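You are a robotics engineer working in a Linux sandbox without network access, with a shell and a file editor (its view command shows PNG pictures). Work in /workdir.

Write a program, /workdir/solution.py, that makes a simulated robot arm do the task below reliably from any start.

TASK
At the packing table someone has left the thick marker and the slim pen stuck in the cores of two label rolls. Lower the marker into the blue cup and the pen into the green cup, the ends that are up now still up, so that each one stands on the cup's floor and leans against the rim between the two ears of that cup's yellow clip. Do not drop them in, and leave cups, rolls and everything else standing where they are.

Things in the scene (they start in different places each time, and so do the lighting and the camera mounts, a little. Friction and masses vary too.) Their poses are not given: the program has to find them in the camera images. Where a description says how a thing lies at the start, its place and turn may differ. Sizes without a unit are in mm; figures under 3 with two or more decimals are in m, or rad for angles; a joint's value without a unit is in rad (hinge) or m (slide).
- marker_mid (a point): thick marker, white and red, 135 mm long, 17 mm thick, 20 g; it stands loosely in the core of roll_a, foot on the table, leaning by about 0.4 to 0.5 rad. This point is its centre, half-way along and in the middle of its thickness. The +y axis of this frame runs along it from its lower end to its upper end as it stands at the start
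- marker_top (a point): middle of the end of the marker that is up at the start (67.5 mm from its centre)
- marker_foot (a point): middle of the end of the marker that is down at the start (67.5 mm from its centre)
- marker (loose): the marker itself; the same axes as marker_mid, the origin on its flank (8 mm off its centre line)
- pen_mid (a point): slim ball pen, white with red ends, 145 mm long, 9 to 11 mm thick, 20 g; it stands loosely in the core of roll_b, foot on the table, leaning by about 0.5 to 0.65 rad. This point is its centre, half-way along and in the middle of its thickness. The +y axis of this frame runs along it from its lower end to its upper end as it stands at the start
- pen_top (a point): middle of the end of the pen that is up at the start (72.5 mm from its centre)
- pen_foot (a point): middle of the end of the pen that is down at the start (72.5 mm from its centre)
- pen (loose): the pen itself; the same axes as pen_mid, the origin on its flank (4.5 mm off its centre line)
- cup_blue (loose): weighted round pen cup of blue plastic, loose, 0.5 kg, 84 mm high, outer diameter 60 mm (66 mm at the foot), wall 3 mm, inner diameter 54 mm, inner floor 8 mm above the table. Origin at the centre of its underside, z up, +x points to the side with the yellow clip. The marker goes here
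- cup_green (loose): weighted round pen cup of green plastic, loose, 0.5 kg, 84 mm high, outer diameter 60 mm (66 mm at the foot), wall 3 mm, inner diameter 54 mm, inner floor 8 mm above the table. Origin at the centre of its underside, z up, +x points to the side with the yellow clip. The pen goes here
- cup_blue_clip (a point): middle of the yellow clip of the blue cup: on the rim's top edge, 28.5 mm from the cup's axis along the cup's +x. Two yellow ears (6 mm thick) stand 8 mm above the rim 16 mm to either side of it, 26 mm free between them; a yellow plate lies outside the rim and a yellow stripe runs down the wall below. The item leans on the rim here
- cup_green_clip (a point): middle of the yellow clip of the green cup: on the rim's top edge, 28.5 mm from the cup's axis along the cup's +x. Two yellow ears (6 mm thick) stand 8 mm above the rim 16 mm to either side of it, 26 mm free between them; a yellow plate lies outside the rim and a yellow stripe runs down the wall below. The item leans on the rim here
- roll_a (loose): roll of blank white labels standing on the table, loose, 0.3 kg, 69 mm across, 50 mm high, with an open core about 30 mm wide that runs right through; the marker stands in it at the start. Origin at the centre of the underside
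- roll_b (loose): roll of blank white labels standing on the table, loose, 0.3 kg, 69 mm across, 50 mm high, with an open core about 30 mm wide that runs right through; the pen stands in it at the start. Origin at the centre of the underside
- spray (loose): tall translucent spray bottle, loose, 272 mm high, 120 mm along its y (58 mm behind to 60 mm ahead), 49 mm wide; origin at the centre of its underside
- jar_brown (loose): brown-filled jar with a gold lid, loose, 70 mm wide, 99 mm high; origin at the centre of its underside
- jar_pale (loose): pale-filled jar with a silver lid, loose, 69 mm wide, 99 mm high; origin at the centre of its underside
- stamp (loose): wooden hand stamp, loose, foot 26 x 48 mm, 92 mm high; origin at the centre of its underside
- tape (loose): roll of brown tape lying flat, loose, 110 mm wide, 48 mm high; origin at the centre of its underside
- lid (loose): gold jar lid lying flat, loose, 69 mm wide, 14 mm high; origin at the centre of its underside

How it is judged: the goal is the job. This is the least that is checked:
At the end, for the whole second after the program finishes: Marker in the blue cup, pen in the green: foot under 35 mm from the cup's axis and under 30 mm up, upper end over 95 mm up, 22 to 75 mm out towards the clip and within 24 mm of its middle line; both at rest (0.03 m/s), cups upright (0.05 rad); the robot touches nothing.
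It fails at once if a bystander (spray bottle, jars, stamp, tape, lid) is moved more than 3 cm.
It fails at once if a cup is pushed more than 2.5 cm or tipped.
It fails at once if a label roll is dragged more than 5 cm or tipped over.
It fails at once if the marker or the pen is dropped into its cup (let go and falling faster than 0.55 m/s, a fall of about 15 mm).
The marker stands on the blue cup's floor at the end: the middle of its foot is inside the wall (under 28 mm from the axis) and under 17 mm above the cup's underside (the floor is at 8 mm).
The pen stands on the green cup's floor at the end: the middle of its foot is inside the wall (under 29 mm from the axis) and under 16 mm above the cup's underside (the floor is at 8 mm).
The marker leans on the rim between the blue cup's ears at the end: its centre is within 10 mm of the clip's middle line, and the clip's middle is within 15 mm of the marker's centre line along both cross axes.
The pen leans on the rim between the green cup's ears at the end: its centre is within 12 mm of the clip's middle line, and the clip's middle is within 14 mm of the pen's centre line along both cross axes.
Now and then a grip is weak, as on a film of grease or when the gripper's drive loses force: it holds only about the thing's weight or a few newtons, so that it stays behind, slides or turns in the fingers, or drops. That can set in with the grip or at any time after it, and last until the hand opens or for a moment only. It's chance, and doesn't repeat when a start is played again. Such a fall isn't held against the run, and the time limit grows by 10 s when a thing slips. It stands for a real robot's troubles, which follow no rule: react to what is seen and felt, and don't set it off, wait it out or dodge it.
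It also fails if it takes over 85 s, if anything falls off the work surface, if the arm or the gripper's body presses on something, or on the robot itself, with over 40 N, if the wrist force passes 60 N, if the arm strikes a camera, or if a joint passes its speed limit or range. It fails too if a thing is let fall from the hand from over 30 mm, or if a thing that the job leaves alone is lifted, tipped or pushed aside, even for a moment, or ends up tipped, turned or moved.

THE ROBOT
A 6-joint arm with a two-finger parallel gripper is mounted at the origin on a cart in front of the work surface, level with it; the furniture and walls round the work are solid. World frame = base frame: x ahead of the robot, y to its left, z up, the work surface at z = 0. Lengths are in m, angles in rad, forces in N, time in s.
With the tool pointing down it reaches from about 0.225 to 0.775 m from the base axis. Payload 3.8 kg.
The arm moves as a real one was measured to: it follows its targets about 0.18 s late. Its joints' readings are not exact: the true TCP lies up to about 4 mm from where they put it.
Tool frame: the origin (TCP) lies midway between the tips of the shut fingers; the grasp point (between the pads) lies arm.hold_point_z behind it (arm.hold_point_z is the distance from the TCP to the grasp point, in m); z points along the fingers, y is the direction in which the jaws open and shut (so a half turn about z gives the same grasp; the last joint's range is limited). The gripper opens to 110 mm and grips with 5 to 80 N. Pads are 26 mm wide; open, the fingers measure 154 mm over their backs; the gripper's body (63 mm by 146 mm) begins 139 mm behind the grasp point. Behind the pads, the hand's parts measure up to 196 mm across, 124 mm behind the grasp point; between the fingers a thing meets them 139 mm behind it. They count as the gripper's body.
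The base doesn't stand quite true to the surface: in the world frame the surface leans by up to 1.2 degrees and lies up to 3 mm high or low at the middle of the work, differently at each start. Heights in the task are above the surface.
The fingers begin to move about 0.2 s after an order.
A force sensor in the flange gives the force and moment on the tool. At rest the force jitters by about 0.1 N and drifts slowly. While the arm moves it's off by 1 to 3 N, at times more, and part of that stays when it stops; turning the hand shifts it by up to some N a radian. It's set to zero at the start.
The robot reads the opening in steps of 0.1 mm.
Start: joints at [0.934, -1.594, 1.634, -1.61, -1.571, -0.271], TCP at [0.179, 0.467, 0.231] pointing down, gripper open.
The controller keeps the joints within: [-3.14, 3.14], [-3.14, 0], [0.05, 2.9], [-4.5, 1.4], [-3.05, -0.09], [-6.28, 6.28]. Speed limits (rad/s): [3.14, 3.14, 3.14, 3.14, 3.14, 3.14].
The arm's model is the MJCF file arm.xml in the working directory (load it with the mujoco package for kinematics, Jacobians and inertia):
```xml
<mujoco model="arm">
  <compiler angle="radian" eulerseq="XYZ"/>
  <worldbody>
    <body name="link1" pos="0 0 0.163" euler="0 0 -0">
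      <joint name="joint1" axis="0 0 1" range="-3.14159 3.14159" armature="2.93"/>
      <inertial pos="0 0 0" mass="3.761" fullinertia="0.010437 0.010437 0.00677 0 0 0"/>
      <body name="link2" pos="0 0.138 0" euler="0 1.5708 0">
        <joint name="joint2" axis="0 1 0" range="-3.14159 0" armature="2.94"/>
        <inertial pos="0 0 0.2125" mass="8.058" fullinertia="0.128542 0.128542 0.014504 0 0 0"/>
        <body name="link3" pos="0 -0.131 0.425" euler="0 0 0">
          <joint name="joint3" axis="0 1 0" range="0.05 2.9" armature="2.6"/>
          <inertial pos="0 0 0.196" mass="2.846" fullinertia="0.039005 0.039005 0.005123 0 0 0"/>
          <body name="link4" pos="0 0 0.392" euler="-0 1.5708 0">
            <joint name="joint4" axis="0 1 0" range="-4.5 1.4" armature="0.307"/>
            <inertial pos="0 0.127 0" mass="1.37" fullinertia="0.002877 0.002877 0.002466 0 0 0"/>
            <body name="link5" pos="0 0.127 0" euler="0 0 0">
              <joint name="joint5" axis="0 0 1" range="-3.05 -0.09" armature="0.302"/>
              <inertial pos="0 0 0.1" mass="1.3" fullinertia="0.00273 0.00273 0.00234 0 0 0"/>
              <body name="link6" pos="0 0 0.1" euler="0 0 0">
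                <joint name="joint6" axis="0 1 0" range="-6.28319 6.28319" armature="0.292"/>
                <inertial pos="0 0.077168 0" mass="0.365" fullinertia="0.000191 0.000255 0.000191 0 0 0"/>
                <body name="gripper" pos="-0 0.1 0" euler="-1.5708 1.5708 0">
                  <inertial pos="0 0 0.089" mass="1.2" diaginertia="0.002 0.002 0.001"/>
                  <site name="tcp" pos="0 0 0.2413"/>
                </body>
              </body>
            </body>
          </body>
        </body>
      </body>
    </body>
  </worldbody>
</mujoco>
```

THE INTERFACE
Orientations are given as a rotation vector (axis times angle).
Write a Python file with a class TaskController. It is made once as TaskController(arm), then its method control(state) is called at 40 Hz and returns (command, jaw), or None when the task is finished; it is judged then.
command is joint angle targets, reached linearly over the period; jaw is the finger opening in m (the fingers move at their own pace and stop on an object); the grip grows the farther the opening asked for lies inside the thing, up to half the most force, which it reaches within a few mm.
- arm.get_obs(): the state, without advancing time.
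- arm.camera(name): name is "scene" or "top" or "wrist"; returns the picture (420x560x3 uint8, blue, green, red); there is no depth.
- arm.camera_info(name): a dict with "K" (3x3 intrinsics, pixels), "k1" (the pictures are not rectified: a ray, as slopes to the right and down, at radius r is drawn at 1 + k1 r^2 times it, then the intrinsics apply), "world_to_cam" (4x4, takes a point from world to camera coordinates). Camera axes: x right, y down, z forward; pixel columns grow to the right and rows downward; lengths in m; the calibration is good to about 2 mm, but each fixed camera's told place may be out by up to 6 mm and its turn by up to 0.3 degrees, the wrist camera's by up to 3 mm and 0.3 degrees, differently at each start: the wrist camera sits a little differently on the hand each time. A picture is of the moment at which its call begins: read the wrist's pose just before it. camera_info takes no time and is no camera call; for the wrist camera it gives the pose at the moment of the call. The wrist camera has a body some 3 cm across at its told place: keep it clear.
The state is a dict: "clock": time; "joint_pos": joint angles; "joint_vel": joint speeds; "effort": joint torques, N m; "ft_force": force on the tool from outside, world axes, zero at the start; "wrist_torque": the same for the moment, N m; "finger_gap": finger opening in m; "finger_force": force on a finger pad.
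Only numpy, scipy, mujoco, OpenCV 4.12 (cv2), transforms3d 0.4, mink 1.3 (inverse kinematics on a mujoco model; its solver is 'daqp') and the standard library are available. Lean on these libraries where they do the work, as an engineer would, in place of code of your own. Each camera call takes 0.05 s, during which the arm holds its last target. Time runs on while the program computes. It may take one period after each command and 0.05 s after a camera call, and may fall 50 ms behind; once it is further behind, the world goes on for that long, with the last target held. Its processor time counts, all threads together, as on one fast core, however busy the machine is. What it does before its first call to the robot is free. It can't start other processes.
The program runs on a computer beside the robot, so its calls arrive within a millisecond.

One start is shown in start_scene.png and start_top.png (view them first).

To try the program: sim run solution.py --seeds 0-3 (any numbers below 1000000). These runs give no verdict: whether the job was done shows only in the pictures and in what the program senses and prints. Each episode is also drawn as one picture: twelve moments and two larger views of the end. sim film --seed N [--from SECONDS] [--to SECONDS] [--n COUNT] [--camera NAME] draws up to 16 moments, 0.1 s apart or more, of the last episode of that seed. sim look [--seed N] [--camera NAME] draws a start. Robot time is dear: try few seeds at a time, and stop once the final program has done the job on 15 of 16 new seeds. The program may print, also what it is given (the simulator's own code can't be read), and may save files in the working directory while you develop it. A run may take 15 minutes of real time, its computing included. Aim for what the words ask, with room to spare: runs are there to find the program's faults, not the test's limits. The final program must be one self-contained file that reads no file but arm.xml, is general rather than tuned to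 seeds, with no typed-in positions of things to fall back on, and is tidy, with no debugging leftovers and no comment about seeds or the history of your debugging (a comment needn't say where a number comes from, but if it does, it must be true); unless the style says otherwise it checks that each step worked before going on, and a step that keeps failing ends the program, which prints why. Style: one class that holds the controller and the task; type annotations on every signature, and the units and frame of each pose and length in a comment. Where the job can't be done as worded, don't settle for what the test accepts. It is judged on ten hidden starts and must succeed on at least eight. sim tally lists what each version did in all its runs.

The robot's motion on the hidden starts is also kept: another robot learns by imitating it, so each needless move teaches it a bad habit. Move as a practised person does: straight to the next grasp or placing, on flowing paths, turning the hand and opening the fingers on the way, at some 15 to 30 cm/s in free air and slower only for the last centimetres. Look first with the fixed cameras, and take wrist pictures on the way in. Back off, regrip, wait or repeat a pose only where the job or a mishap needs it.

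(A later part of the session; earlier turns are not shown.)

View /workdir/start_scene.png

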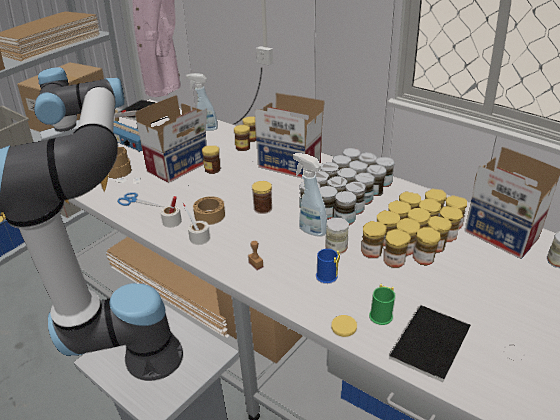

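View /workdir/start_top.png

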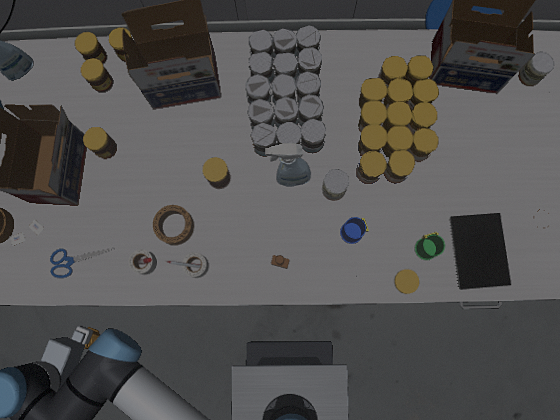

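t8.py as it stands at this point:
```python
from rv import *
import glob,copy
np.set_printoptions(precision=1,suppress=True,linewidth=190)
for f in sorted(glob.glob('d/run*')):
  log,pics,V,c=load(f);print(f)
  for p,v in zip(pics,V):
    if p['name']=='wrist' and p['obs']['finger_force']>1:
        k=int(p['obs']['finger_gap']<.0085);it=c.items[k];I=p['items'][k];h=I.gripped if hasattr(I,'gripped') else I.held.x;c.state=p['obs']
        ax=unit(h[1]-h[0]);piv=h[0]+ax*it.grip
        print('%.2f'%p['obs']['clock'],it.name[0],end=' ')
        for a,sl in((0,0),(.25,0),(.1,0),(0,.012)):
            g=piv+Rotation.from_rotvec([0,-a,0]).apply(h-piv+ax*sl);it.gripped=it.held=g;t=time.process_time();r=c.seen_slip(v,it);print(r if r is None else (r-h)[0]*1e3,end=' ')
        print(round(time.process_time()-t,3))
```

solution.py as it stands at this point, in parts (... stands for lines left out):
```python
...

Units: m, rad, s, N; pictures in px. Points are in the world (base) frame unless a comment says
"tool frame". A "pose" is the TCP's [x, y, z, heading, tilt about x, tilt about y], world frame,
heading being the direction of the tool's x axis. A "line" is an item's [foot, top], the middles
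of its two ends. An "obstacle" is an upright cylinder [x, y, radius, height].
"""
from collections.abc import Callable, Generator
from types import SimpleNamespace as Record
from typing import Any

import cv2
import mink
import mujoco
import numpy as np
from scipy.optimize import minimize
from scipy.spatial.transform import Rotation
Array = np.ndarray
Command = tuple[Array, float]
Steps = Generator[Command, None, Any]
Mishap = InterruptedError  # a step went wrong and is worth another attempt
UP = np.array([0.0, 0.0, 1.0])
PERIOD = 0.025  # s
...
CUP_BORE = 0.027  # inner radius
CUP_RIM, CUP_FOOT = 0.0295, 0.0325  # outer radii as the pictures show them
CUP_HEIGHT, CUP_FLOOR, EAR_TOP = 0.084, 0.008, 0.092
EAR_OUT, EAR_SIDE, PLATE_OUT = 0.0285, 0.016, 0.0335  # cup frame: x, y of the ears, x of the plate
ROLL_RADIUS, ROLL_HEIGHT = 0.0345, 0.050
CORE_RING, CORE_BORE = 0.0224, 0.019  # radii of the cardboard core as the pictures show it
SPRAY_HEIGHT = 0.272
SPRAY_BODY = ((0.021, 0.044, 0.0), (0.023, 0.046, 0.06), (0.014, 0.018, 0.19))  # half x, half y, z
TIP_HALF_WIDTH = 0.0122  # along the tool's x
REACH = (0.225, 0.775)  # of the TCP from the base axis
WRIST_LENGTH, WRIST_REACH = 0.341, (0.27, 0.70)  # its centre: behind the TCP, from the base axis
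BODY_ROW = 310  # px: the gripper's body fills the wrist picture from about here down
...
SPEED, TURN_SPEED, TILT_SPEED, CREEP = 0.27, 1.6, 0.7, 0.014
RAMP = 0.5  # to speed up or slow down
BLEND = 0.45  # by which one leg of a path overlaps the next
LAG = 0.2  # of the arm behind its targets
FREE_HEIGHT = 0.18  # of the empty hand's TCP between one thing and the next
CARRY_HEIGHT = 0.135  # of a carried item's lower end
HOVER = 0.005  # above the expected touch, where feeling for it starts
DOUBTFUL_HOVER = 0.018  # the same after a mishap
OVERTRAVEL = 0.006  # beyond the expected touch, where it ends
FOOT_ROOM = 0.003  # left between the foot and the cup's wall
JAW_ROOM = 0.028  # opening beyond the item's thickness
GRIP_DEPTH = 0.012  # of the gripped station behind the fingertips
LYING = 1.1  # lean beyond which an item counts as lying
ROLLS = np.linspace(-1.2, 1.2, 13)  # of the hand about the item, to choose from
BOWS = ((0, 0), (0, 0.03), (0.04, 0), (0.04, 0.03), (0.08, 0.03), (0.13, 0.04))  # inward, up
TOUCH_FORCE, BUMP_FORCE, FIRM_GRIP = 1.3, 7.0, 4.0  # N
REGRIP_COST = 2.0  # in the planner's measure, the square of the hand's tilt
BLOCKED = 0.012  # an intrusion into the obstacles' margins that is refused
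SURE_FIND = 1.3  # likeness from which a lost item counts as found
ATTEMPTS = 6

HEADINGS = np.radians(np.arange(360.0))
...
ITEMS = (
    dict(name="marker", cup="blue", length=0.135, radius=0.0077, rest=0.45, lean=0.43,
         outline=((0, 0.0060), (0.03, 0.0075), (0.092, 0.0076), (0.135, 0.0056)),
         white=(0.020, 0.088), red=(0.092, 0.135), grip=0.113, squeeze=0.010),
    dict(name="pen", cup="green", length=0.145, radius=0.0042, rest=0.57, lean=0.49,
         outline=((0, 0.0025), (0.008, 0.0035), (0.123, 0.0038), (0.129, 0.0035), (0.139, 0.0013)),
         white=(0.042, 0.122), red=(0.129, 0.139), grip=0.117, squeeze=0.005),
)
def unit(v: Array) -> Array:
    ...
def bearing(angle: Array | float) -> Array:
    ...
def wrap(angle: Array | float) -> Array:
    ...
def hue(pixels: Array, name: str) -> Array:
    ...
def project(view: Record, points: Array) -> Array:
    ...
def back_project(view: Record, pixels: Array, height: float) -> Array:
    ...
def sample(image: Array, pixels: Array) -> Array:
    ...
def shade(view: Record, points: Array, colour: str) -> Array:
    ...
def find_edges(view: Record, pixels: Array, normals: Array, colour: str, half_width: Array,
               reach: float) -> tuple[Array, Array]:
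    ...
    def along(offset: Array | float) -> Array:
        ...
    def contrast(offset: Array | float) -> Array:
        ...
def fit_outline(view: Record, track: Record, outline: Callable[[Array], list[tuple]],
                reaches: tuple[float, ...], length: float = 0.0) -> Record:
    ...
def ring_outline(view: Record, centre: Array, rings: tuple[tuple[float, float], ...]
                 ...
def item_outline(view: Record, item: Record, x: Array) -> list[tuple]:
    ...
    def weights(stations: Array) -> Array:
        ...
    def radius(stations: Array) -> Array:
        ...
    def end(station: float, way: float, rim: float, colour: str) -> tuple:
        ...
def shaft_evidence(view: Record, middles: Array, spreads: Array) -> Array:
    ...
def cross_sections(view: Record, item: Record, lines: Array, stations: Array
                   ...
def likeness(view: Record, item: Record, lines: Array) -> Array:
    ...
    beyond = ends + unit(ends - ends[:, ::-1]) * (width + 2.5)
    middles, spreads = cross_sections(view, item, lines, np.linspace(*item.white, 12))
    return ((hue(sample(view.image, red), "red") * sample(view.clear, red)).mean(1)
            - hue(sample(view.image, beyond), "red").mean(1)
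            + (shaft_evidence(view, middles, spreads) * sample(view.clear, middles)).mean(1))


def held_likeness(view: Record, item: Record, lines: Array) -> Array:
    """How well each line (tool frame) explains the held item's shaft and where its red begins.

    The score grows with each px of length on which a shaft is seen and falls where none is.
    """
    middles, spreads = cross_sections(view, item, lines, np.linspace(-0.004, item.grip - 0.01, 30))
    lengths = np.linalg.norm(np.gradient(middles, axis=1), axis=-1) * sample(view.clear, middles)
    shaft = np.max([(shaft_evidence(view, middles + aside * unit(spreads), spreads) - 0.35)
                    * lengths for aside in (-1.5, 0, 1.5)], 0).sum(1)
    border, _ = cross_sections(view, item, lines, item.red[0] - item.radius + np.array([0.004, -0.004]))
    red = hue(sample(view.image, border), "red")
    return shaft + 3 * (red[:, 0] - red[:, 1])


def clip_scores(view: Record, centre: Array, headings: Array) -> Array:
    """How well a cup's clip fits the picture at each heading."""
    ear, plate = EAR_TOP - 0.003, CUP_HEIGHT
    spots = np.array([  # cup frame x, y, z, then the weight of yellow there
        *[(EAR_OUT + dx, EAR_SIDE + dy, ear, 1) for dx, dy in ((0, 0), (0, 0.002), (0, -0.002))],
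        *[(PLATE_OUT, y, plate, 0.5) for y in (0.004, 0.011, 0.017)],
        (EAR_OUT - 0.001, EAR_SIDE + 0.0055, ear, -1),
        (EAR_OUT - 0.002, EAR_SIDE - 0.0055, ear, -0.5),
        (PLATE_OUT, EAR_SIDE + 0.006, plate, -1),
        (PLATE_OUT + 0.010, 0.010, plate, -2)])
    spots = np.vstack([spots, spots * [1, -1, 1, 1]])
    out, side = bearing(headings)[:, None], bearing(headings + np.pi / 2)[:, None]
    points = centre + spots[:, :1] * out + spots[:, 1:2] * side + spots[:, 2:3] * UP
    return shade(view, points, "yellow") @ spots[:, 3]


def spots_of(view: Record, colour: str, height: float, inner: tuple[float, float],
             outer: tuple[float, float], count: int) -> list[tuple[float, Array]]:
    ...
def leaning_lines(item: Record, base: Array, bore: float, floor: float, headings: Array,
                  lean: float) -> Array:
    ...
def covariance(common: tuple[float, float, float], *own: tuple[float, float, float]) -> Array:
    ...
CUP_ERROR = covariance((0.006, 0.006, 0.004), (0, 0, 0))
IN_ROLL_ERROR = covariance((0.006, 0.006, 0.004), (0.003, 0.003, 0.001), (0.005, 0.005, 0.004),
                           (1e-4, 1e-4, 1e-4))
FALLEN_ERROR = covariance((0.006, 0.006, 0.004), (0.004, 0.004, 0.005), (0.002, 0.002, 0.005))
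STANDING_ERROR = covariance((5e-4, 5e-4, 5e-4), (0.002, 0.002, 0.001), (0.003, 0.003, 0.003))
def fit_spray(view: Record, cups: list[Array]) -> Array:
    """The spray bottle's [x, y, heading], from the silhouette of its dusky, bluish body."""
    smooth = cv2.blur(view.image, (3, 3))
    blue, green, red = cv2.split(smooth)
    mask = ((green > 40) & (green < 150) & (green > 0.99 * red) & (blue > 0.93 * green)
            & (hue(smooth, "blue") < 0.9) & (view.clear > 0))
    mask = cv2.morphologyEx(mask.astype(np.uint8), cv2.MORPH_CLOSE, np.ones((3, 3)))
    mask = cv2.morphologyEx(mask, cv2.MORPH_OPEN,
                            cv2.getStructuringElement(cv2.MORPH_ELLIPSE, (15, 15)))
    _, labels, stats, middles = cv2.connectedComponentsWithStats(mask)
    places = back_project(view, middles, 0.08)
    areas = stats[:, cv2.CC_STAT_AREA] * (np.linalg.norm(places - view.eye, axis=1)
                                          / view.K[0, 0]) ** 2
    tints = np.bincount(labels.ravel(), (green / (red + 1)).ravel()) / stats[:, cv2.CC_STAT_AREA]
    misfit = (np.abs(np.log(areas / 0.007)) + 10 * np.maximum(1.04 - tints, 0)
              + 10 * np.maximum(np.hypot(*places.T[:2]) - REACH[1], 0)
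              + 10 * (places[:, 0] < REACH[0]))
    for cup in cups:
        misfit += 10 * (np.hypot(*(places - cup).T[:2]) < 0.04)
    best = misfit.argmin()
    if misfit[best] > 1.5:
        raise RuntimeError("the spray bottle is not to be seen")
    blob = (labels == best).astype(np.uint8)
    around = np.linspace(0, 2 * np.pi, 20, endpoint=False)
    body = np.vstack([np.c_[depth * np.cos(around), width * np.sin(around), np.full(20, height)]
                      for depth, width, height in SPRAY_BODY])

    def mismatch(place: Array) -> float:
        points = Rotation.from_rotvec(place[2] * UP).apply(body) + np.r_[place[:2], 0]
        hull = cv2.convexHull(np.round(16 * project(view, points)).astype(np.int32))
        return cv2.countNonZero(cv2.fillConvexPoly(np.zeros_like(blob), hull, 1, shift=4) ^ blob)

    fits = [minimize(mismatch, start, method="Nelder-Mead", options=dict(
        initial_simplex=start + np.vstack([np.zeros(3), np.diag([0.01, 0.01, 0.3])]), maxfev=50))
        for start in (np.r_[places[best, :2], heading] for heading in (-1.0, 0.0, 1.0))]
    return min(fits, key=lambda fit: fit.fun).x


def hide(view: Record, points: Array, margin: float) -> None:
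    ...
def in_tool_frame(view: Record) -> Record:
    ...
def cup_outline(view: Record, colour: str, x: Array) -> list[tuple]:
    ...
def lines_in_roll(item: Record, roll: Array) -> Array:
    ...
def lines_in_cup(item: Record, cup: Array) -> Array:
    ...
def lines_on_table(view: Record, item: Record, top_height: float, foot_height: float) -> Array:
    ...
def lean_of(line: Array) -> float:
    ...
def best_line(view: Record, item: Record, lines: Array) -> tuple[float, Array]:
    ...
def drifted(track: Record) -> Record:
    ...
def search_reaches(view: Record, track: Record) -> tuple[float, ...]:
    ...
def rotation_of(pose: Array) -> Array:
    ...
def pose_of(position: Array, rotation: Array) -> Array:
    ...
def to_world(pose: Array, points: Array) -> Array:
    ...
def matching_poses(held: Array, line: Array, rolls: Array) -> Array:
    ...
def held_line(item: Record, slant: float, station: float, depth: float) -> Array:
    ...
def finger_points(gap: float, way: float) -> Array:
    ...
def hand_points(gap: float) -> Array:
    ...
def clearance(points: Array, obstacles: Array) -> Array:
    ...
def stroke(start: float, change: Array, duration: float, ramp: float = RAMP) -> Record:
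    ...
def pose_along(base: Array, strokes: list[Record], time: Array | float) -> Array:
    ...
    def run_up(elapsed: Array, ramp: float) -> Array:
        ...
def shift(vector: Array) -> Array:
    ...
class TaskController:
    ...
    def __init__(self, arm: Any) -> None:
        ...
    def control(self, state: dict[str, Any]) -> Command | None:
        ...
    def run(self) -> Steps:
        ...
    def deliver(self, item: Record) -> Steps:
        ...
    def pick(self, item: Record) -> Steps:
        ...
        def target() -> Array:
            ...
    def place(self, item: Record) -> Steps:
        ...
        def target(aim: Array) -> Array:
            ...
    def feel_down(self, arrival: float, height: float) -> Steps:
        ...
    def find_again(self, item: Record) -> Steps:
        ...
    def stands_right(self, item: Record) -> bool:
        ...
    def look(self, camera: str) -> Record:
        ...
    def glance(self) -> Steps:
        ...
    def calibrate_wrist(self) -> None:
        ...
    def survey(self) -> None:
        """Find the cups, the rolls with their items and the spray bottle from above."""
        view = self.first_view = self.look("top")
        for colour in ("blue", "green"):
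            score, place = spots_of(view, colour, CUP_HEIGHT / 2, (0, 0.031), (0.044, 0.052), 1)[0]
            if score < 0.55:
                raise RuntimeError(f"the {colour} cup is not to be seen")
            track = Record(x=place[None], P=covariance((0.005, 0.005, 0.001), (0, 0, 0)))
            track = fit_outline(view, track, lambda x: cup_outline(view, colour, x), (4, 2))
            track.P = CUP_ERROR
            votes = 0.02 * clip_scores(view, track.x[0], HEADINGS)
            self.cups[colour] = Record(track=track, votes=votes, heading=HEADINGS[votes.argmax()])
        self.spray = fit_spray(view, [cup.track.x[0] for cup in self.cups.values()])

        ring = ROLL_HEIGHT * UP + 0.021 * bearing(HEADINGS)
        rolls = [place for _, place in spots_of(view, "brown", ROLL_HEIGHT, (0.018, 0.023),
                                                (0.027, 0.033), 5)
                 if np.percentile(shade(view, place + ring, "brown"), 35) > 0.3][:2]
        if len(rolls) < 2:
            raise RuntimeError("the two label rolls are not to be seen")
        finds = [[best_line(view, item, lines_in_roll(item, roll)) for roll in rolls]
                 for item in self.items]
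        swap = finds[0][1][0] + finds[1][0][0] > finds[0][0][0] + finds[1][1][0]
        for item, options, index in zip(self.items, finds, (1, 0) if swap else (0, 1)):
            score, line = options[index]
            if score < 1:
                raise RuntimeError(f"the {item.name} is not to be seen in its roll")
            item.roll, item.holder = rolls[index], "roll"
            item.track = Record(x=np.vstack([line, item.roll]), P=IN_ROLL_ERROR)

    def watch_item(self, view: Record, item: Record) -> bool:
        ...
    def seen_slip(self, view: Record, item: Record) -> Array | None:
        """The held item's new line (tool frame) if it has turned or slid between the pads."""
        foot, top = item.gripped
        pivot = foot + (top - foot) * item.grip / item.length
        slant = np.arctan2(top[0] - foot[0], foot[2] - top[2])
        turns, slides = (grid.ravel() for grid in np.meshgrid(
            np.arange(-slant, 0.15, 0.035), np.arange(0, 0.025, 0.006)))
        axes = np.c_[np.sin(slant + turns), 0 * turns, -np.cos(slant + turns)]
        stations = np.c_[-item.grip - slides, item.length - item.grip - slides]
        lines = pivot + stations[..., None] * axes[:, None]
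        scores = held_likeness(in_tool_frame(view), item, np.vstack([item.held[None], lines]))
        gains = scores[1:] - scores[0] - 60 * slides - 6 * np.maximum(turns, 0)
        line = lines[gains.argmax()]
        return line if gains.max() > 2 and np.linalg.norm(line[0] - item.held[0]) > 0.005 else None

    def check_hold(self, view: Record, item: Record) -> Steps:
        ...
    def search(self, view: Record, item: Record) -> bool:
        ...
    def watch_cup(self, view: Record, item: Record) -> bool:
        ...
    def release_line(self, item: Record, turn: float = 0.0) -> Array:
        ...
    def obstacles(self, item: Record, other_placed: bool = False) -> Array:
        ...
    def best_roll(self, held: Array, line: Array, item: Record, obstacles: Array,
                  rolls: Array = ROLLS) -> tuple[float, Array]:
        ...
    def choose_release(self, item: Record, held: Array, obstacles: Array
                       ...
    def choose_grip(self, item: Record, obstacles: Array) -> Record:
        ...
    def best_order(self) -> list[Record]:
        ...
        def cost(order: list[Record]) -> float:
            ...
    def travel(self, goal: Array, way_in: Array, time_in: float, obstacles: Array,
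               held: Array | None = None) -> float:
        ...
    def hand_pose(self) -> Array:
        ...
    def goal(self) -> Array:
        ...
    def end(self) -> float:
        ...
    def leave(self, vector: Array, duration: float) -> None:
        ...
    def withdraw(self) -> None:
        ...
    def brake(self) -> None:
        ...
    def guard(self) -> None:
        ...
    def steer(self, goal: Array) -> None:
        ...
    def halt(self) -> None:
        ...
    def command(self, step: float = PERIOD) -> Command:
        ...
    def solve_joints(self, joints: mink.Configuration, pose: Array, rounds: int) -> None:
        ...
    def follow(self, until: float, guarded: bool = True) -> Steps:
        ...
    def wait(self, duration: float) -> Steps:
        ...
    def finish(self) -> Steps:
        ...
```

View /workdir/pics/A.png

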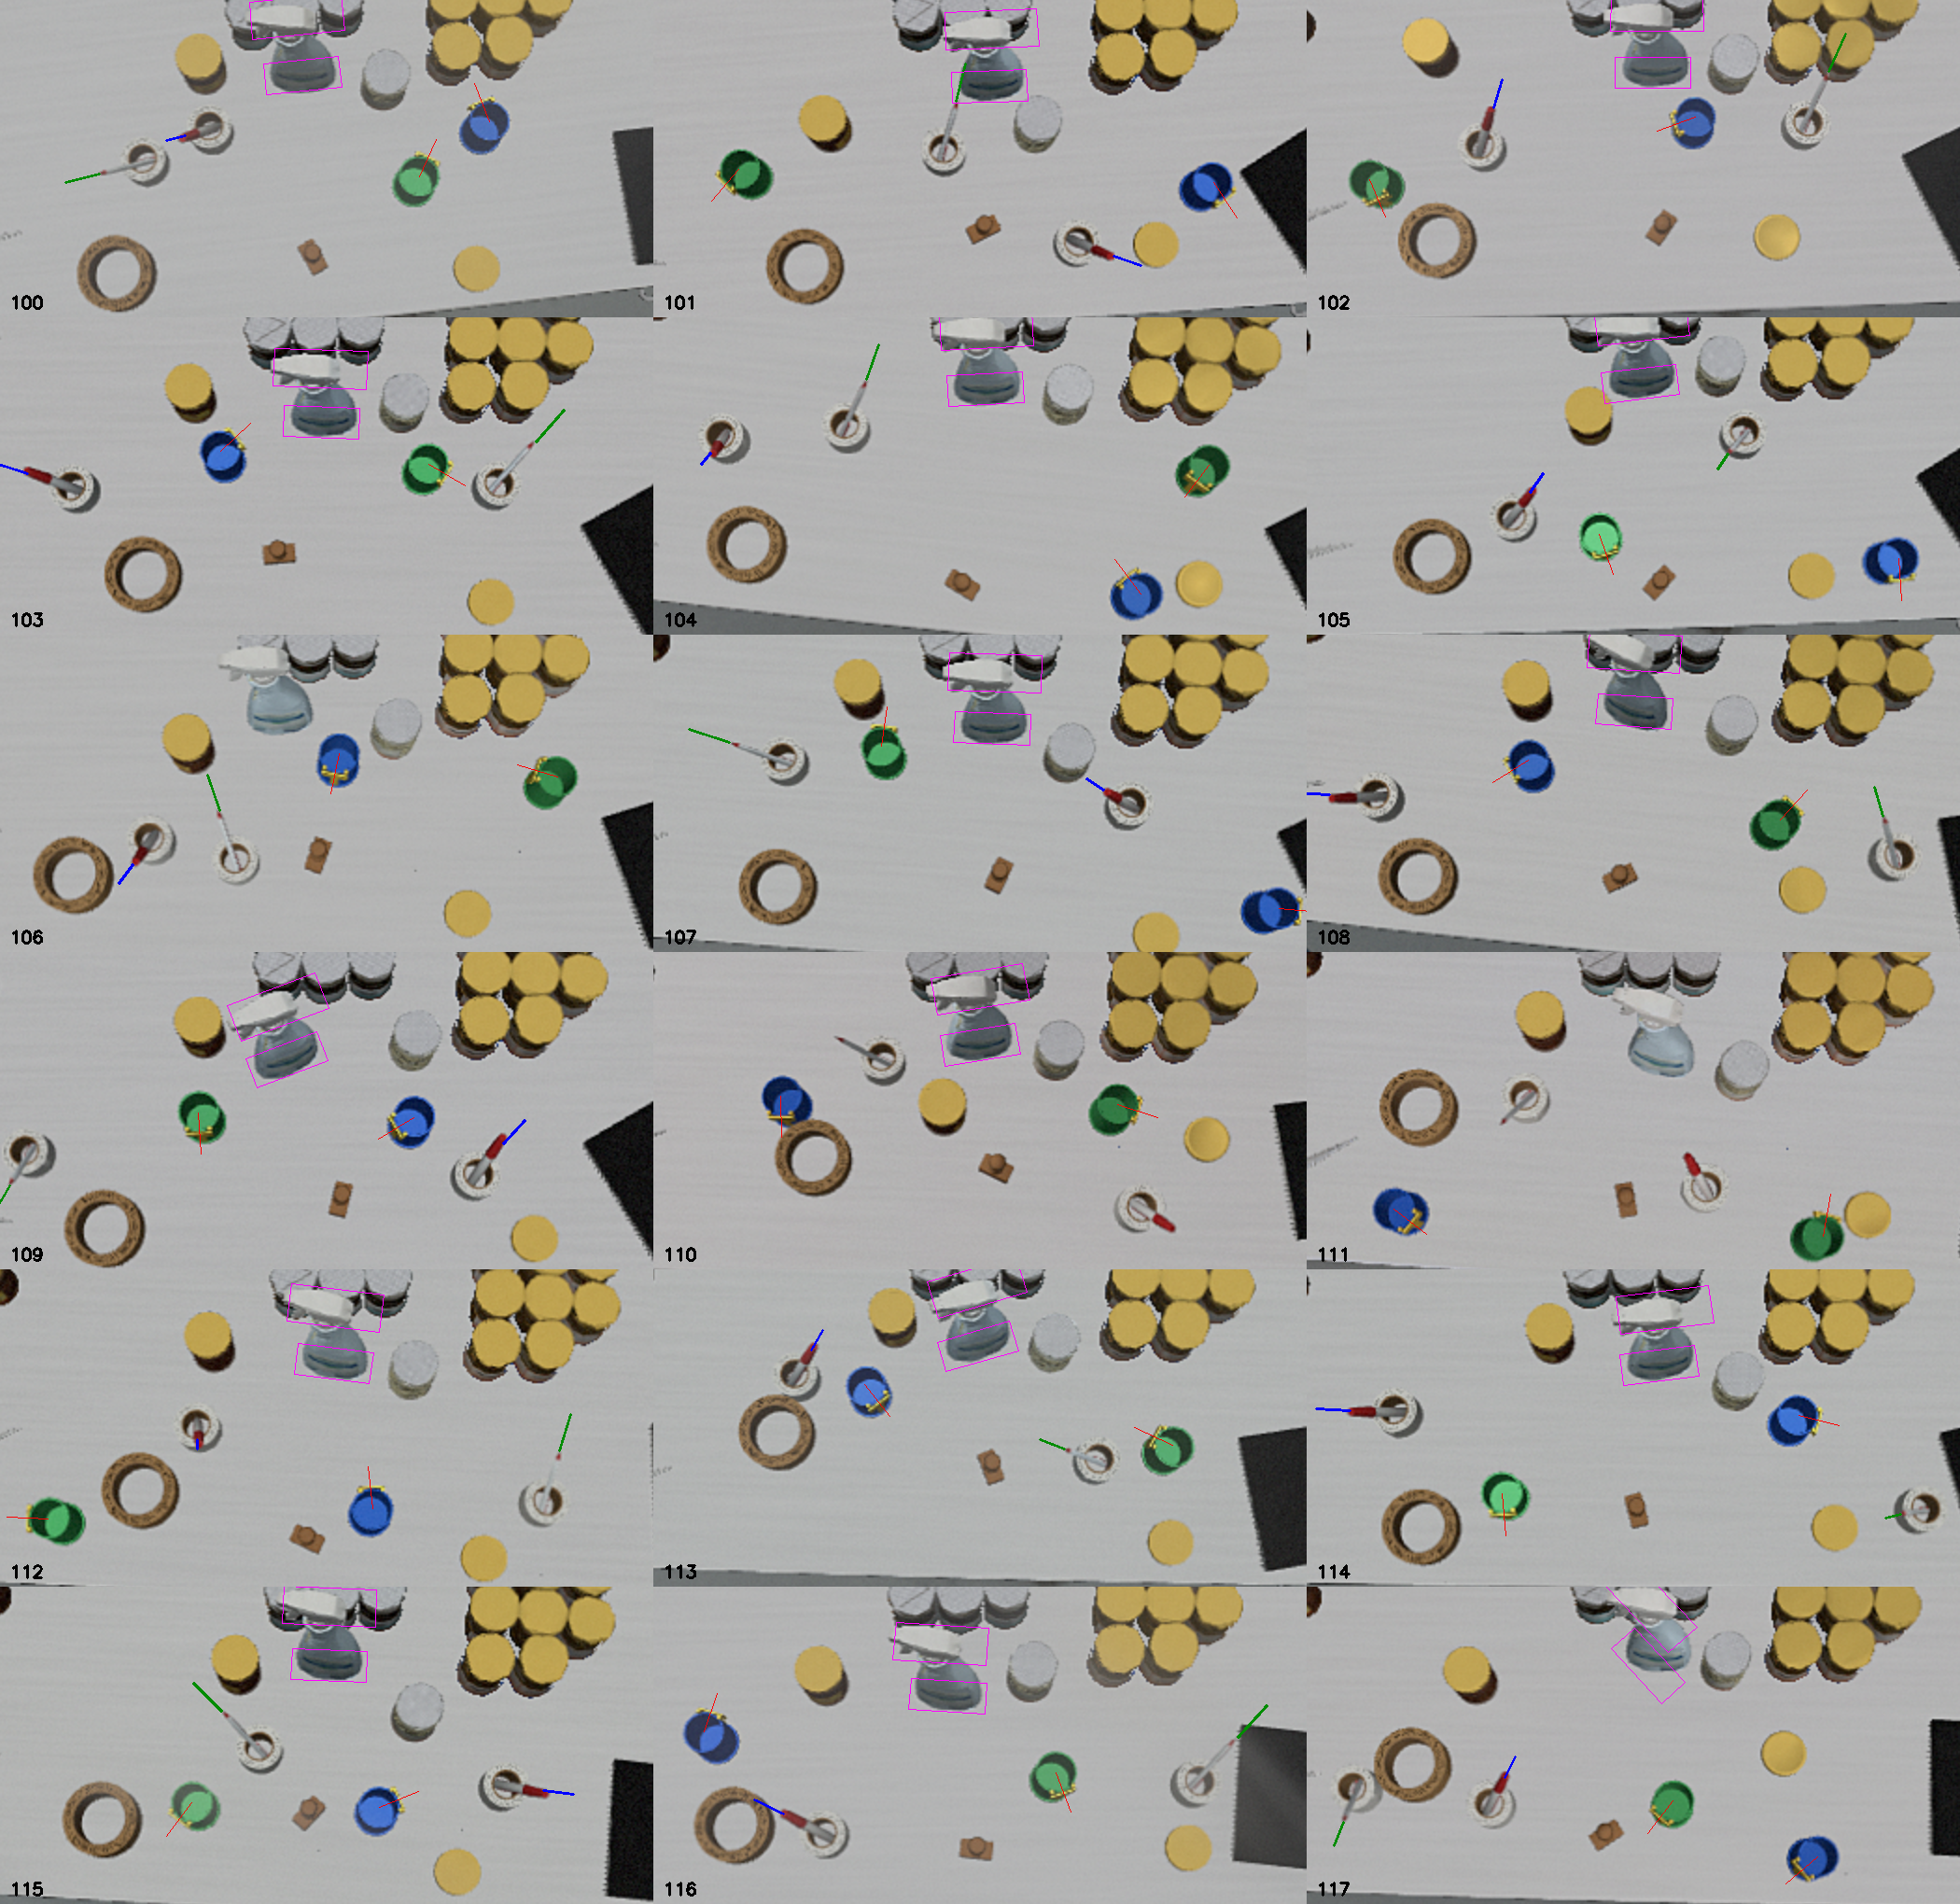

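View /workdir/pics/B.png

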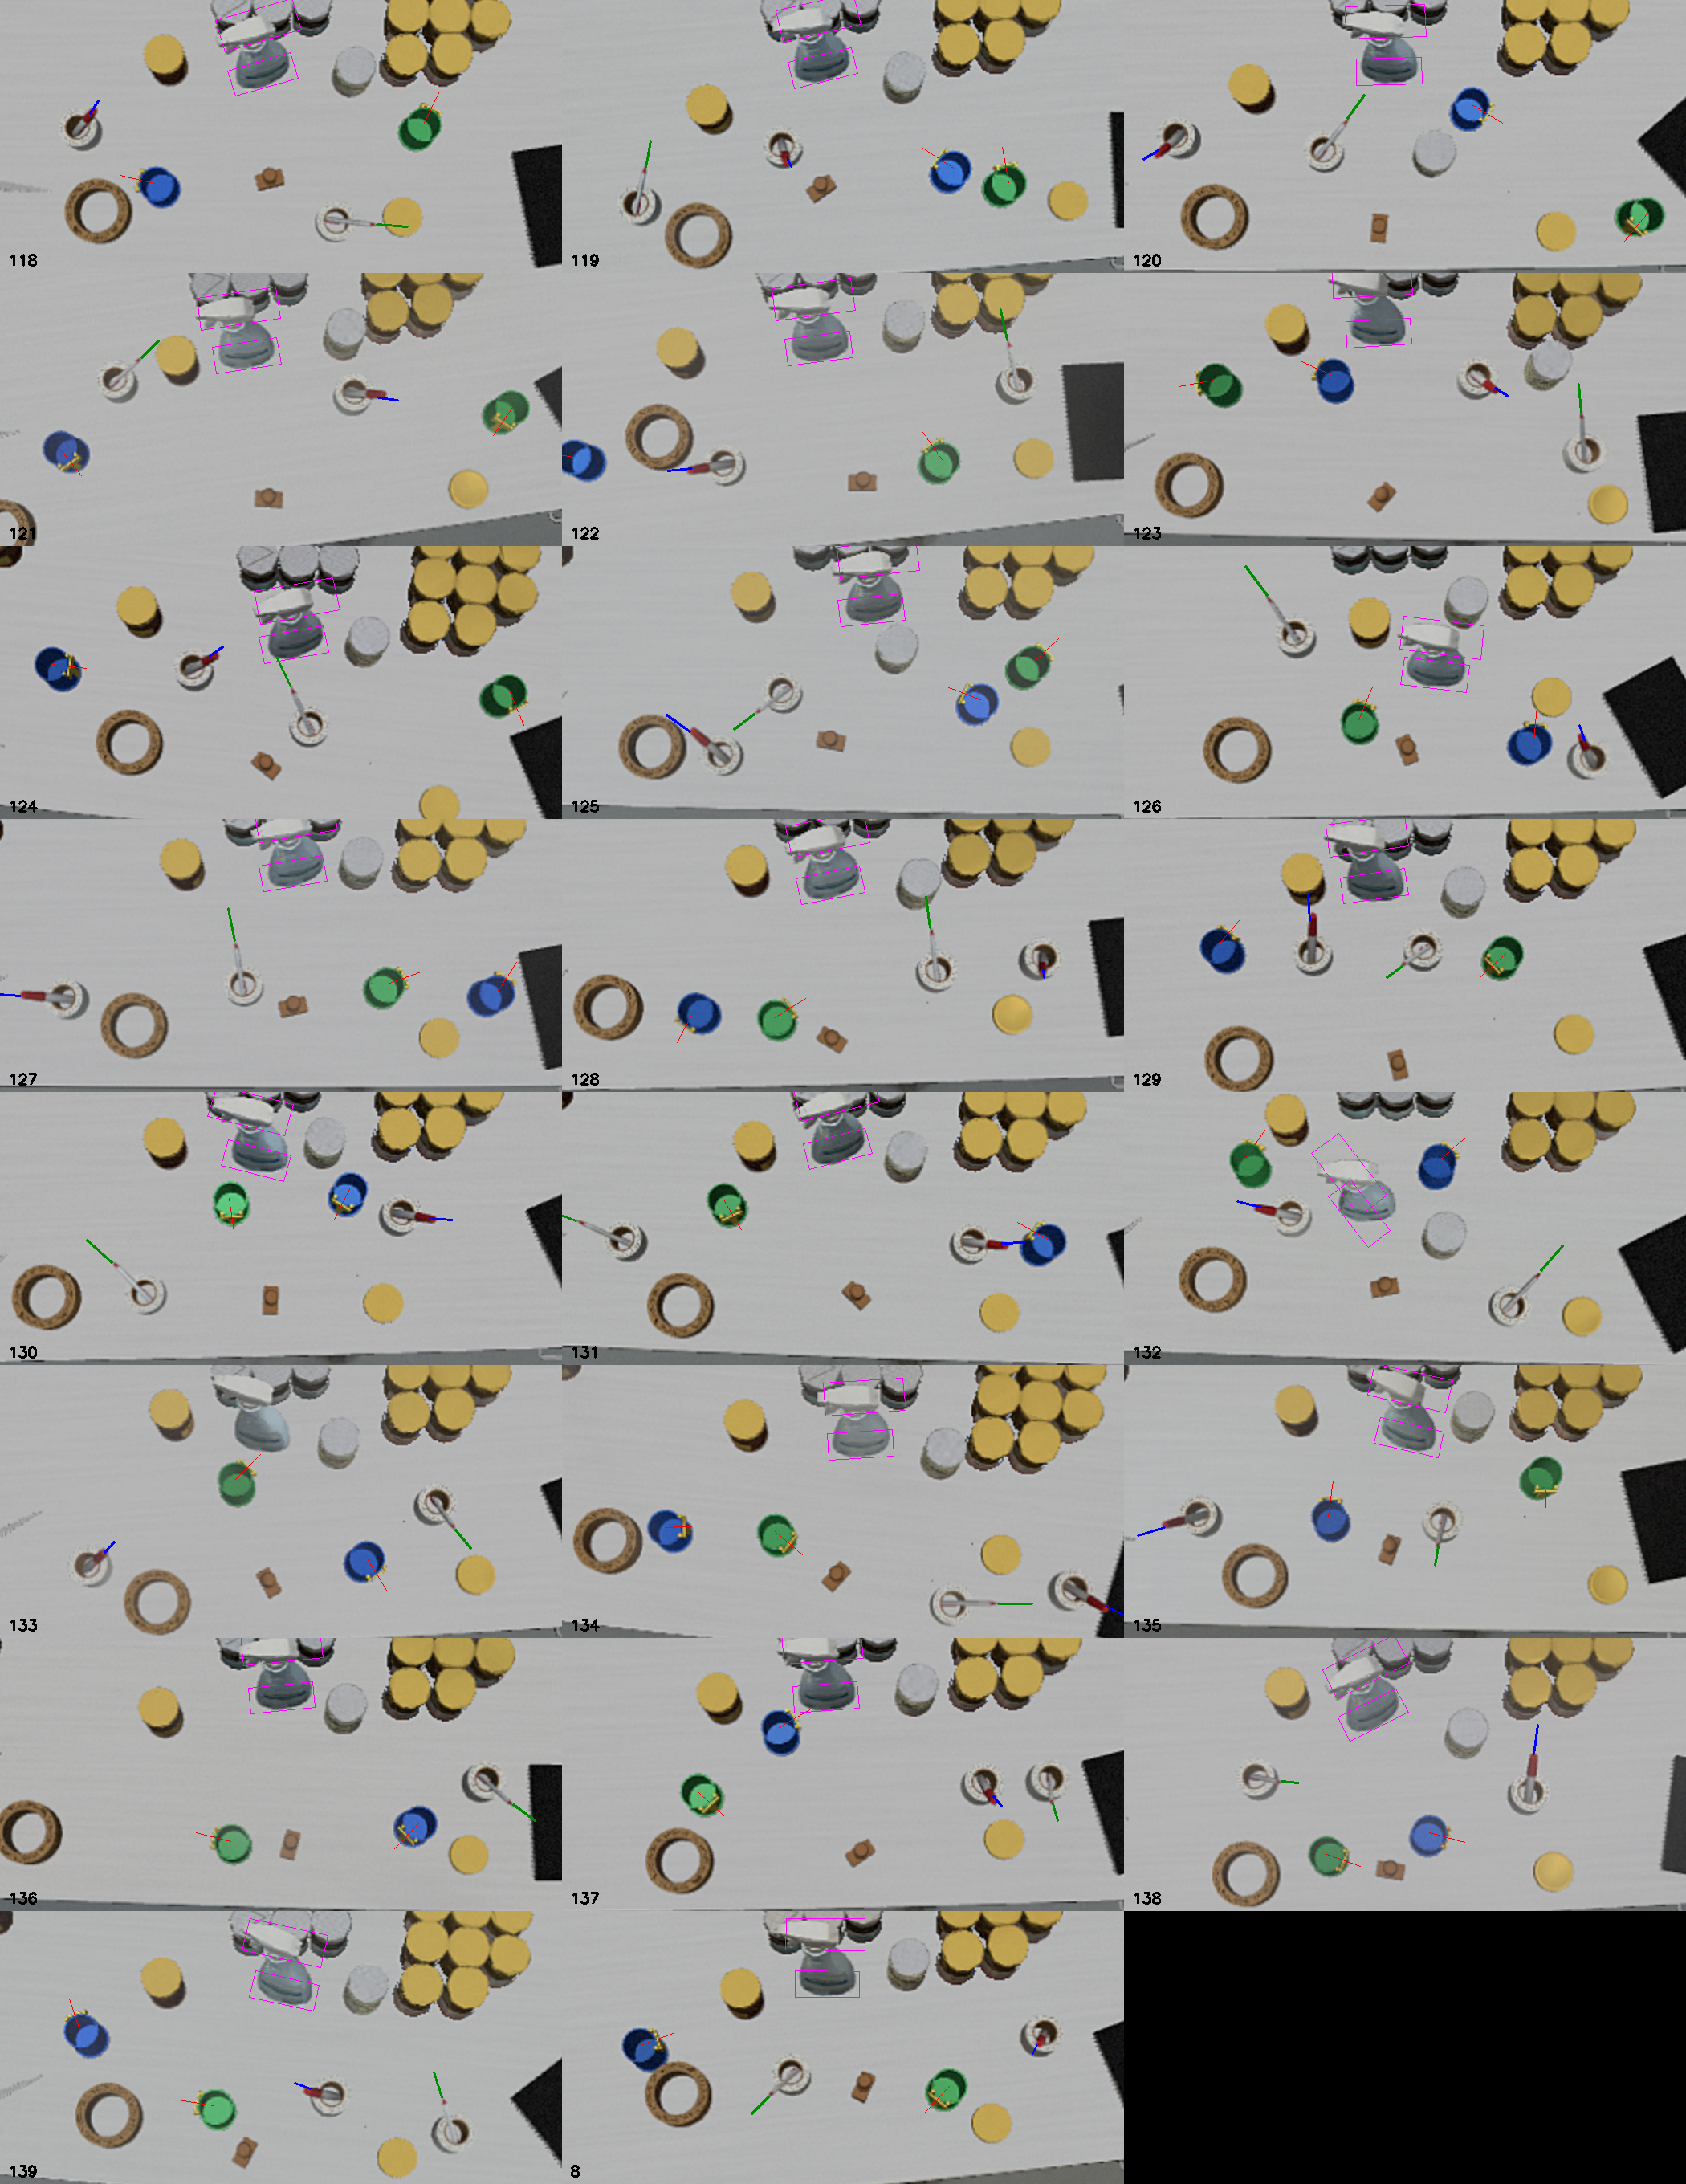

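```bash
cd /workdir; python - <<'E'
exec(open('ed.py').read())
rep('''    mask = ((green > 40) & (green < 150) & (green > 0.99 * red) & (blue > 0.93 * green)
            & (hue(smooth, "blue") < 0.9) & (view.clear > 0))
''','''    dusky = (green < 150) & (green > 0.99 * red) & (blue > 0.93 * green)
    tinted = (green > 1.03 * red) & (blue > 1.04 * red) & (blue > 0.93 * green)
    mask = (dusky | tinted) & (green > 40) & (hue(smooth, "blue") < 0.9) & (view.clear > 0)
''')
rep('''              + 10 * np.maximum(np.hypot(*places.T[:2]) - REACH[1], 0)
              + 10 * (places[:, 0] < REACH[0]))
''','''              + 20 * np.maximum(np.hypot(*places.T[:2]) - REACH[1], 0)
              + 10 * (places[:, 0] < np.abs(places[:, 1])))
''')
rep("its dusky, bluish body","its dusky or bluish body")
between("        rolls = [place for _, place in spots_of","            item.roll, item.holder = rolls",'''        rolls = [place for _, place in spots_of(view, "brown", ROLL_HEIGHT, (0.018, 0.023),
                                                (0.027, 0.033), 5)
                 if np.percentile(shade(view, place + ring, "brown"), 35) > 0.25]
        if len(rolls) < 2:
            raise RuntimeError("the two label rolls are not to be seen")
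        finds = [[best_line(view, item, lines_in_roll(item, roll)) for roll in rolls]
                 for item in self.items]
        pair = max(permutations(range(len(rolls)), 2),
                   key=lambda pair: finds[0][pair[0]][0] + finds[1][pair[1]][0])
        for item, options, index in zip(self.items, finds, pair):
            score, line = options[index]
            if score < 0.9:
                raise RuntimeError(f"the {item.name} is not to be seen in its roll")
''')
rep("from types import","from itertools import permutations\nfrom types import")
between("def held_likeness(","def clip_scores(",'''def held_likeness(view: Record, item: Record, lines: Array) -> Array:
    """How well each line (tool frame) explains where the held item's shaft and its red part end.

    The camera sees the plane between the pads nearly edge on, so one strip along the first line
    serves for all. A line gains a point per px of shaft up to its foot and loses one per px of gap.
    """
    border = item.red[0] - item.radius
    marks, spreads = cross_sections(view, item, lines,
                                    np.array([0, 0.02, item.grip, border + 0.004, border - 0.004]))
    along = unit(marks[0, 0] - marks[0, 2])
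    reaches = (marks[:, 0] - marks[0, 2]) @ along
    steps = np.arange(max(reaches.max(), 0) + 8)
    strip = marks[0, 2] + steps[:, None] * along
    widths = np.interp(steps, (0, max(reaches[0], 1)), np.linalg.norm(spreads[0, [2, 1]], axis=1))
    across = along[::-1] * [1, -1]
    shaft = np.max([shaft_evidence(view, strip + aside * across, widths[:, None] * across)
                    for aside in (-3, -1.5, 0, 1.5, 3)], 0)
    points = np.cumsum(np.clip(6 * (shaft - 0.35), -1, 1) * sample(view.clear, strip))
    red = hue(sample(view.image, marks[:, 3:]), "red")
    return np.interp(reaches + 0.5 * widths[-1], steps, points) + 4 * (red[:, 0] - red[:, 1])


''')
rep("gains = scores[1:] - scores[0] - 60 * slides - 6 * np.maximum(turns, 0)","gains = scores[1:] - scores[0] - 60 * slides - 30 * np.maximum(turns, 0)")
rep("        line = lines[gains.argmax()]\n        return line if gains.max() > 2 and np.linalg.norm(line[0] - item.held[0]) > 0.005 else None","        return lines[gains.argmax()] if gains.max() > 4 else None")
rep("np.arange(-slant, 0.15, 0.035), np.arange(0, 0.025, 0.006)","np.arange(-slant, 0.15, 0.02), np.arange(0, 0.025, 0.004)")
rep("(0.13, 0.04))  # inward, up","(0.13, 0.04),\n        (0.19, 0.04), (0, 0.2))  # of a path round or over obstacles: towards the base, up")
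save()
E
python t7.py | cut -c1-30 | paste - - - -; sed -i 's/print(round(time.process_time()-t,3))/print(held_likeness(in_tool_frame(v),it,np.array([piv+Rotation.from_rotvec([0,a,0]).apply(h-piv) for a in np.r_[0,-.08:.09:.02]]))[1:])/' t8.py; python t8.py
```

```text
0 [ 0.67 -0.   -0.13] 0.01 | p	1 [ 0.68 -0.02 -0.11] 0.01 | m	2 [ 0.66 -0.01  0.  ] 0.03 | m	3 [ 0.68 -0.03 -0.12] 0.04 | m
4 [ 0.69  0.01 -0.04] 0.02 | m	5 [ 0.67  0.05 -0.21] 0.06 | p	6 [ 0.69  0.01 -0.02] 0.02 | p	7 [ 0.67 -0.   -0.13] 0.04 | p
8 [ 0.68 -0.01 -0.11] 0.02 | p	9 [ 0.71 -0.01 -0.01] 0.06 | p	10 [ 0.65 -0.04 -0.11] 0.02 | 	11 [ 0.67  0.01 -0.16] 0.02 | 
100 [0.7  0.04 0.06] 0.02 | p 	101 [ 0.69 -0.02  0.1 ] 0.03 |	102 [ 0.71 -0.03  0.02] 0.06 |	103 [ 0.66  0.01 -0.03] 0.01 |
104 [ 0.71 -0.01 -0.03] 0.01 |	105 [ 0.72 -0.01 -0.01] 0.01 |	106 [0.69 0.07 0.16] 0.01 | m 	107 [ 0.67 -0.02 -0.03] 0.02 |
108 [ 0.7  -0.   -0.08] 0.01 |	109 [0.65 0.06 0.34] 0.01 | p 	110 [0.68 0.   0.02] 0.02 | p 	111 [ 0.65 -0.04 -0.23] 0.01 |
112 [ 0.67 -0.01 -0.06] 0.02 |	113 [0.7  0.01 0.24] 0.01 | m 	114 [ 0.67 -0.04  0.12] 0.02 |	115 [ 0.7  -0.01  0.01] 0.02 |
116 [ 0.65  0.05 -0.07] 0.02 |	117 [ 0.71 -0.04 -0.14] 0.02 |	118 [0.69 0.03 0.27] 0.02 | m 	119 [0.7  0.04 0.23] 0.02 | p 
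120 [ 0.69  0.03 -0.02] 0.02 |	121 [0.67 0.06 0.2 ] 0.02 | p 	122 [0.69 0.04 0.07] 0.02 | m 	123 [0.72 0.05 0.04] 0.01 | m 
124 [ 0.64 -0.02  0.18] 0.02 |	125 [ 0.71 -0.05  0.12] 0.02 |	126 [ 0.59 -0.05 -0.15] 0.04 |	127 [ 0.72 -0.02  0.2 ] 0.02 |
128 [0.7  0.02 0.18] 0.01 | p 	129 [0.7  0.06 0.14] 0.02 | m 	130 [ 0.7   0.04 -0.13] 0.02 |	131 [0.72 0.01 0.25] 0.04 | p 
132 [0.61 0.07 0.02] 0.02 | m 	133 [ 0.69  0.03 -0.12] 0.03 |	134 [ 0.68 -0.03 -0.04] 0.01 |	135 [ 0.69 -0.01 -0.26] 0.01 |
136 [ 0.71 -0.    0.1 ] 0.01 |	137 [0.71 0.03 0.13] 0.06 | m 	138 [0.68 0.06 0.43] 0.01 | p 	139 [ 0.68 -0.01 -0.22] 0.01 |
d/run_0.277_-0.018.pk
5.83 p None [0.9 0.  0.7] [0.9 0.  0.7] [1.  0.  0.8] [67.7 69.7 71.7 73.7 75.8 74.5 72.4 70.4 68.3]
6.17 p None [0.9 0.  0.7] [0.9 0.  0.7] [0.6 0.  5.6] [60.6 62.6 64.7 66.7 68.7 67.4 65.4 63.3 61.2]
6.47 p None [0.9 0.  0.7] [0.9 0.  0.7] [1.  0.  0.8] [61.  63.  65.1 67.1 69.1 69.8 67.8 65.7 63.6]
6.72 p None [0.3 0.  5.4] [0.3 0.  5.4] [0.6 0.  5.6] [72.5 74.5 76.5 78.5 80.6 79.3 77.2 75.2 73.1]
6.97 p None [2.2 0.  6.8] [0.9 0.  0.7] [1.  0.  0.8] [72.8 74.8 76.9 78.9 80.9 81.6 79.6 77.5 75.4]
13.95 m None [1.6 0.  5. ] None [1.2 0.  0.5] [74.6 76.  77.5 77.3 77.6 74.8 70.3 67.9 65.9]
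14.30 m None [1.6 0.  5. ] [1.  0.  0.5] [1.2 0.  0.5] [70.2 72.2 74.2 76.3 78.  75.4 71.2 68.5 66.4]
14.60 m None [-1.   0.  -0.5] [-1.   0.  -0.5] [-1.1  0.  -0.5] [74.4 76.5 78.5 80.5 79.3 76.5 72.1 69.2 67.1]
14.85 m None [-1.   0.  -0.5] [-1.   0.  -0.5] [1.9 0.  5.2] [70.3 72.4 74.4 76.4 78.4 76.2 71.8 69.1 67. ]
15.10 m None [3.7 0.  5.9] [-1.   0.  -0.5] [1.9 0.  5.2] [70.6 72.6 74.7 76.7 78.7 76.6 72.1 69.4 67.3]
d/run_0.286_0.015.pk
d/run_0.289_-0.005.pk
5.80 p None [3.1 0.  1.6] [ 2.5  0.  14.5] None [59.7 61.8 63.8 65.9 68.  68.8 66.7 64.6 62.5]
6.15 p None [3.1 0.  1.6] [ 2.5  0.  14.5] None [59.5 61.6 63.7 65.7 67.8 68.7 66.6 64.6 62.5]
6.45 p None [3.1 0.  1.6] [3.1 0.  1.6] None [56.3 58.4 60.5 62.6 64.6 66.7 66.6 64.5 62.4]
6.70 p None [3.1 0.  1.6] [3.1 0.  1.6] None [56.  58.1 60.1 62.2 64.3 66.4 66.2 64.1 62. ]
6.95 p None [3.1 0.  1.6] [3.1 0.  1.6] None [56.3 58.4 60.4 62.5 64.6 66.7 66.5 64.4 62.3]
12.55 m [ 4.5  0.  10.5] [ 9.1  0.  12.1] [ 4.5  0.  10.5] None [70.1 72.1 74.2 75.7 76.7 76.7 78.  76.6 74.6]
12.90 m [ 4.5  0.  10.5] [ 6.8  0.  11.3] [5.9 0.  6.8] None [70.2 72.2 74.2 76.2 77.4 77.  78.  76.6 74.6]
13.20 m [ 4.5  0.  10.5] [ 9.1  0.  12.1] [ 4.5  0.  10.5] None [71.2 73.2 75.2 77.  78.  77.7 78.5 76.6 74.6]
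13.45 m [ 4.5  0.  10.5] [ 6.8  0.  11.3] [ 4.5  0.  10.5] [ 5.3  0.  10.8] [71.1 73.1 75.2 76.6 77.7 77.7 78.6 76.6 74.6]
13.70 m [ 4.5  0.  10.5] [ 9.1  0.  12.1] [ 6.8  0.  11.3] None [71.  73.  75.  76.8 77.6 77.6 78.5 76.6 74.5]
d/run_0.292_0.011.pk
6.28 p None [0.9 0.  0.7] [0.3 0.  5.3] [-0.3  0.  -5.5] [84.7 86.7 88.7 90.7 91.3 89.2 87.2 85.1 83.1]
6.63 p None [0.3 0.  5.3] [0.3 0.  5.3] [-1.   0.  -0.8] [85.4 87.4 89.4 91.4 91.3 89.2 87.2 85.1 83.1]
6.93 p None [-0.9  0.  -0.8] [-0.9  0.  -0.8] [-0.3  0.  -5.5] [87.9 89.9 91.9 93.2 91.3 89.3 87.2 85.2 83.1]
7.18 p None [0.9 0.  0.7] [0.9 0.  0.7] [1.  0.  0.8] [81.9 83.9 85.9 87.9 89.8 89.3 87.2 85.2 83.1]
7.43 p None [0.9 0.  0.7] [0.3 0.  5.3] [-0.3  0.  -5.5] [84.  86.  88.  90.1 91.3 89.2 87.2 85.2 83.1]
d/run_0.304_-0.017.pk
5.04 p None [-1.   0.  -0.6] [-1.   0.  -0.6] [-0.7  0.   4.1] [63.8 65.9 68.  70.1 69.8 67.7 65.6 63.5 61.4]
5.39 p None [-1.   0.  -0.6] [-1.   0.  -0.6] [-0.7  0.   4.1] [63.  65.1 67.2 69.3 69.8 67.7 65.6 63.5 61.4]
5.69 p None [1.  0.  0.5] [1.  0.  0.5] [ 0.8  0.  -4.1] [60.3 62.4 64.4 66.5 68.6 67.7 65.6 63.5 61.4]
5.94 p None [1.  0.  0.5] [1.  0.  0.5] [-0.1  0.   8.9] [60.3 62.4 64.4 66.5 68.6 67.7 65.6 63.5 61.4]
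6.19 p None [1.  0.  0.5] [1.  0.  0.5] [-0.1  0.   8.9] [60.3 62.4 64.4 66.5 68.6 67.7 65.6 63.5 61.4]
13.69 m None [1.1 0.  0.4] [-1.   0.  -0.6] [-0.5  0.   4.1] [72.8 74.8 76.8 78.9 77.5 75.  71.5 67.3 65.3]
14.04 m None [1.1 0.  0.4] [-3.   0.  -1.5] [-2.8  0.   3. ] [74.2 76.3 78.3 78.6 76.5 74.2 70.4 66.4 64.3]
14.34 m None [-1.   0.  -0.5] [-3.   0.  -1.5] [-2.8  0.   3. ] [75.3 77.4 79.4 80.4 78.5 76.1 72.4 68.3 66.3]
14.59 m None [-3.   0.  -1.5] [-3.   0.  -1.5] [-2.8  0.   3. ] [74.8 76.8 78.8 79.5 77.5 74.8 70.7 67.3 65.3]
14.84 m None [-3.   0.  -1.5] [-3.   0.  -1.5] [-2.8  0.   3. ] [75.5 77.6 79.6 80.2 78.2 75.5 71.4 68.1 66. ]
d/run_0.319_0.011.pk
8.08 m None [ 2.3  0.  13.8] [1.4 0.  9.2] [1.8 0.  9.3] [73.6 74.7 74.6 76.2 77.8 76.3 74.3 72.3 70.2]
8.53 m None [ 2.3  0.  13.8] [1.4 0.  9.2] [1.8 0.  9.3] [74.  75.  75.3 76.5 78.  76.3 74.3 72.3 70.2]
8.88 m None [ 2.3  0.  13.8] [1.4 0.  9.2] [1.8 0.  9.3] [74.3 75.3 75.5 77.  78.1 76.3 74.3 72.3 70.2]
9.18 m None [ 2.3  0.  13.8] [1.4 0.  9.2] [1.8 0.  9.3] [74.8 75.8 75.9 77.4 78.3 76.3 74.3 72.3 70.2]
9.48 m None [ 2.3  0.  13.8] [1.4 0.  9.2] [1.8 0.  9.3] [74.6 75.7 75.8 77.3 78.2 76.3 74.3 72.3 70.2]
9.78 m None [ 2.3  0.  13.8] [1.4 0.  9.2] [ 0.4  0.  13.1] [74.3 75.2 75.2 77.  78.1 76.3 74.3 72.3 70.2]
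10.96 m [-0.9  0.   8.3] [-0.9  0.   8.3] [-0.9  0.   8.3] [-1.6  0.   3.7] [76.3 76.7 77.6 79.6 78.4 76.3 74.3 72.3 70.2]
16.68 p None [-1.   0.  -0.5] [-1.   0.  -0.5] [-1.2  0.  -0.6] [60.4 62.4 64.5 66.5 65.5 63.5 61.4 59.3 57.2]
17.13 p None [-1.   0.  -0.5] [-1.   0.  -0.5] [-0.6  0.   4.2] [60.1 62.1 64.2 66.3 65.5 63.5 61.4 59.3 57.2]
17.48 p None [-1.   0.  -0.5] [-1.   0.  -0.5] [-0.6  0.   4.2] [58.1 60.1 62.2 64.3 65.5 63.5 61.4 59.3 57.2]
17.78 p None [-1.   0.  -0.5] [-1.   0.  -0.5] [-0.6  0.   4.2] [58.1 60.1 62.2 64.3 65.5 63.5 61.4 59.3 57.2]
18.08 p None [-1.   0.  -0.5] [-1.   0.  -0.5] [-0.6  0.   4.2] [58.1 60.2 62.2 64.3 65.6 63.5 61.4 59.3 57.2]
18.38 p None [-1.   0.  -0.5] [-1.   0.  -0.5] [-0.6  0.   4.2] [58.1 60.2 62.3 64.3 65.6 63.5 61.4 59.4 57.3]
19.58 p None [-2.   0.  12.4] [-3.1  0.  -1.6] [-1.2  0.  -0.6] [62.1 64.1 66.2 67.6 65.5 63.5 61.4 59.3 57.2]
```

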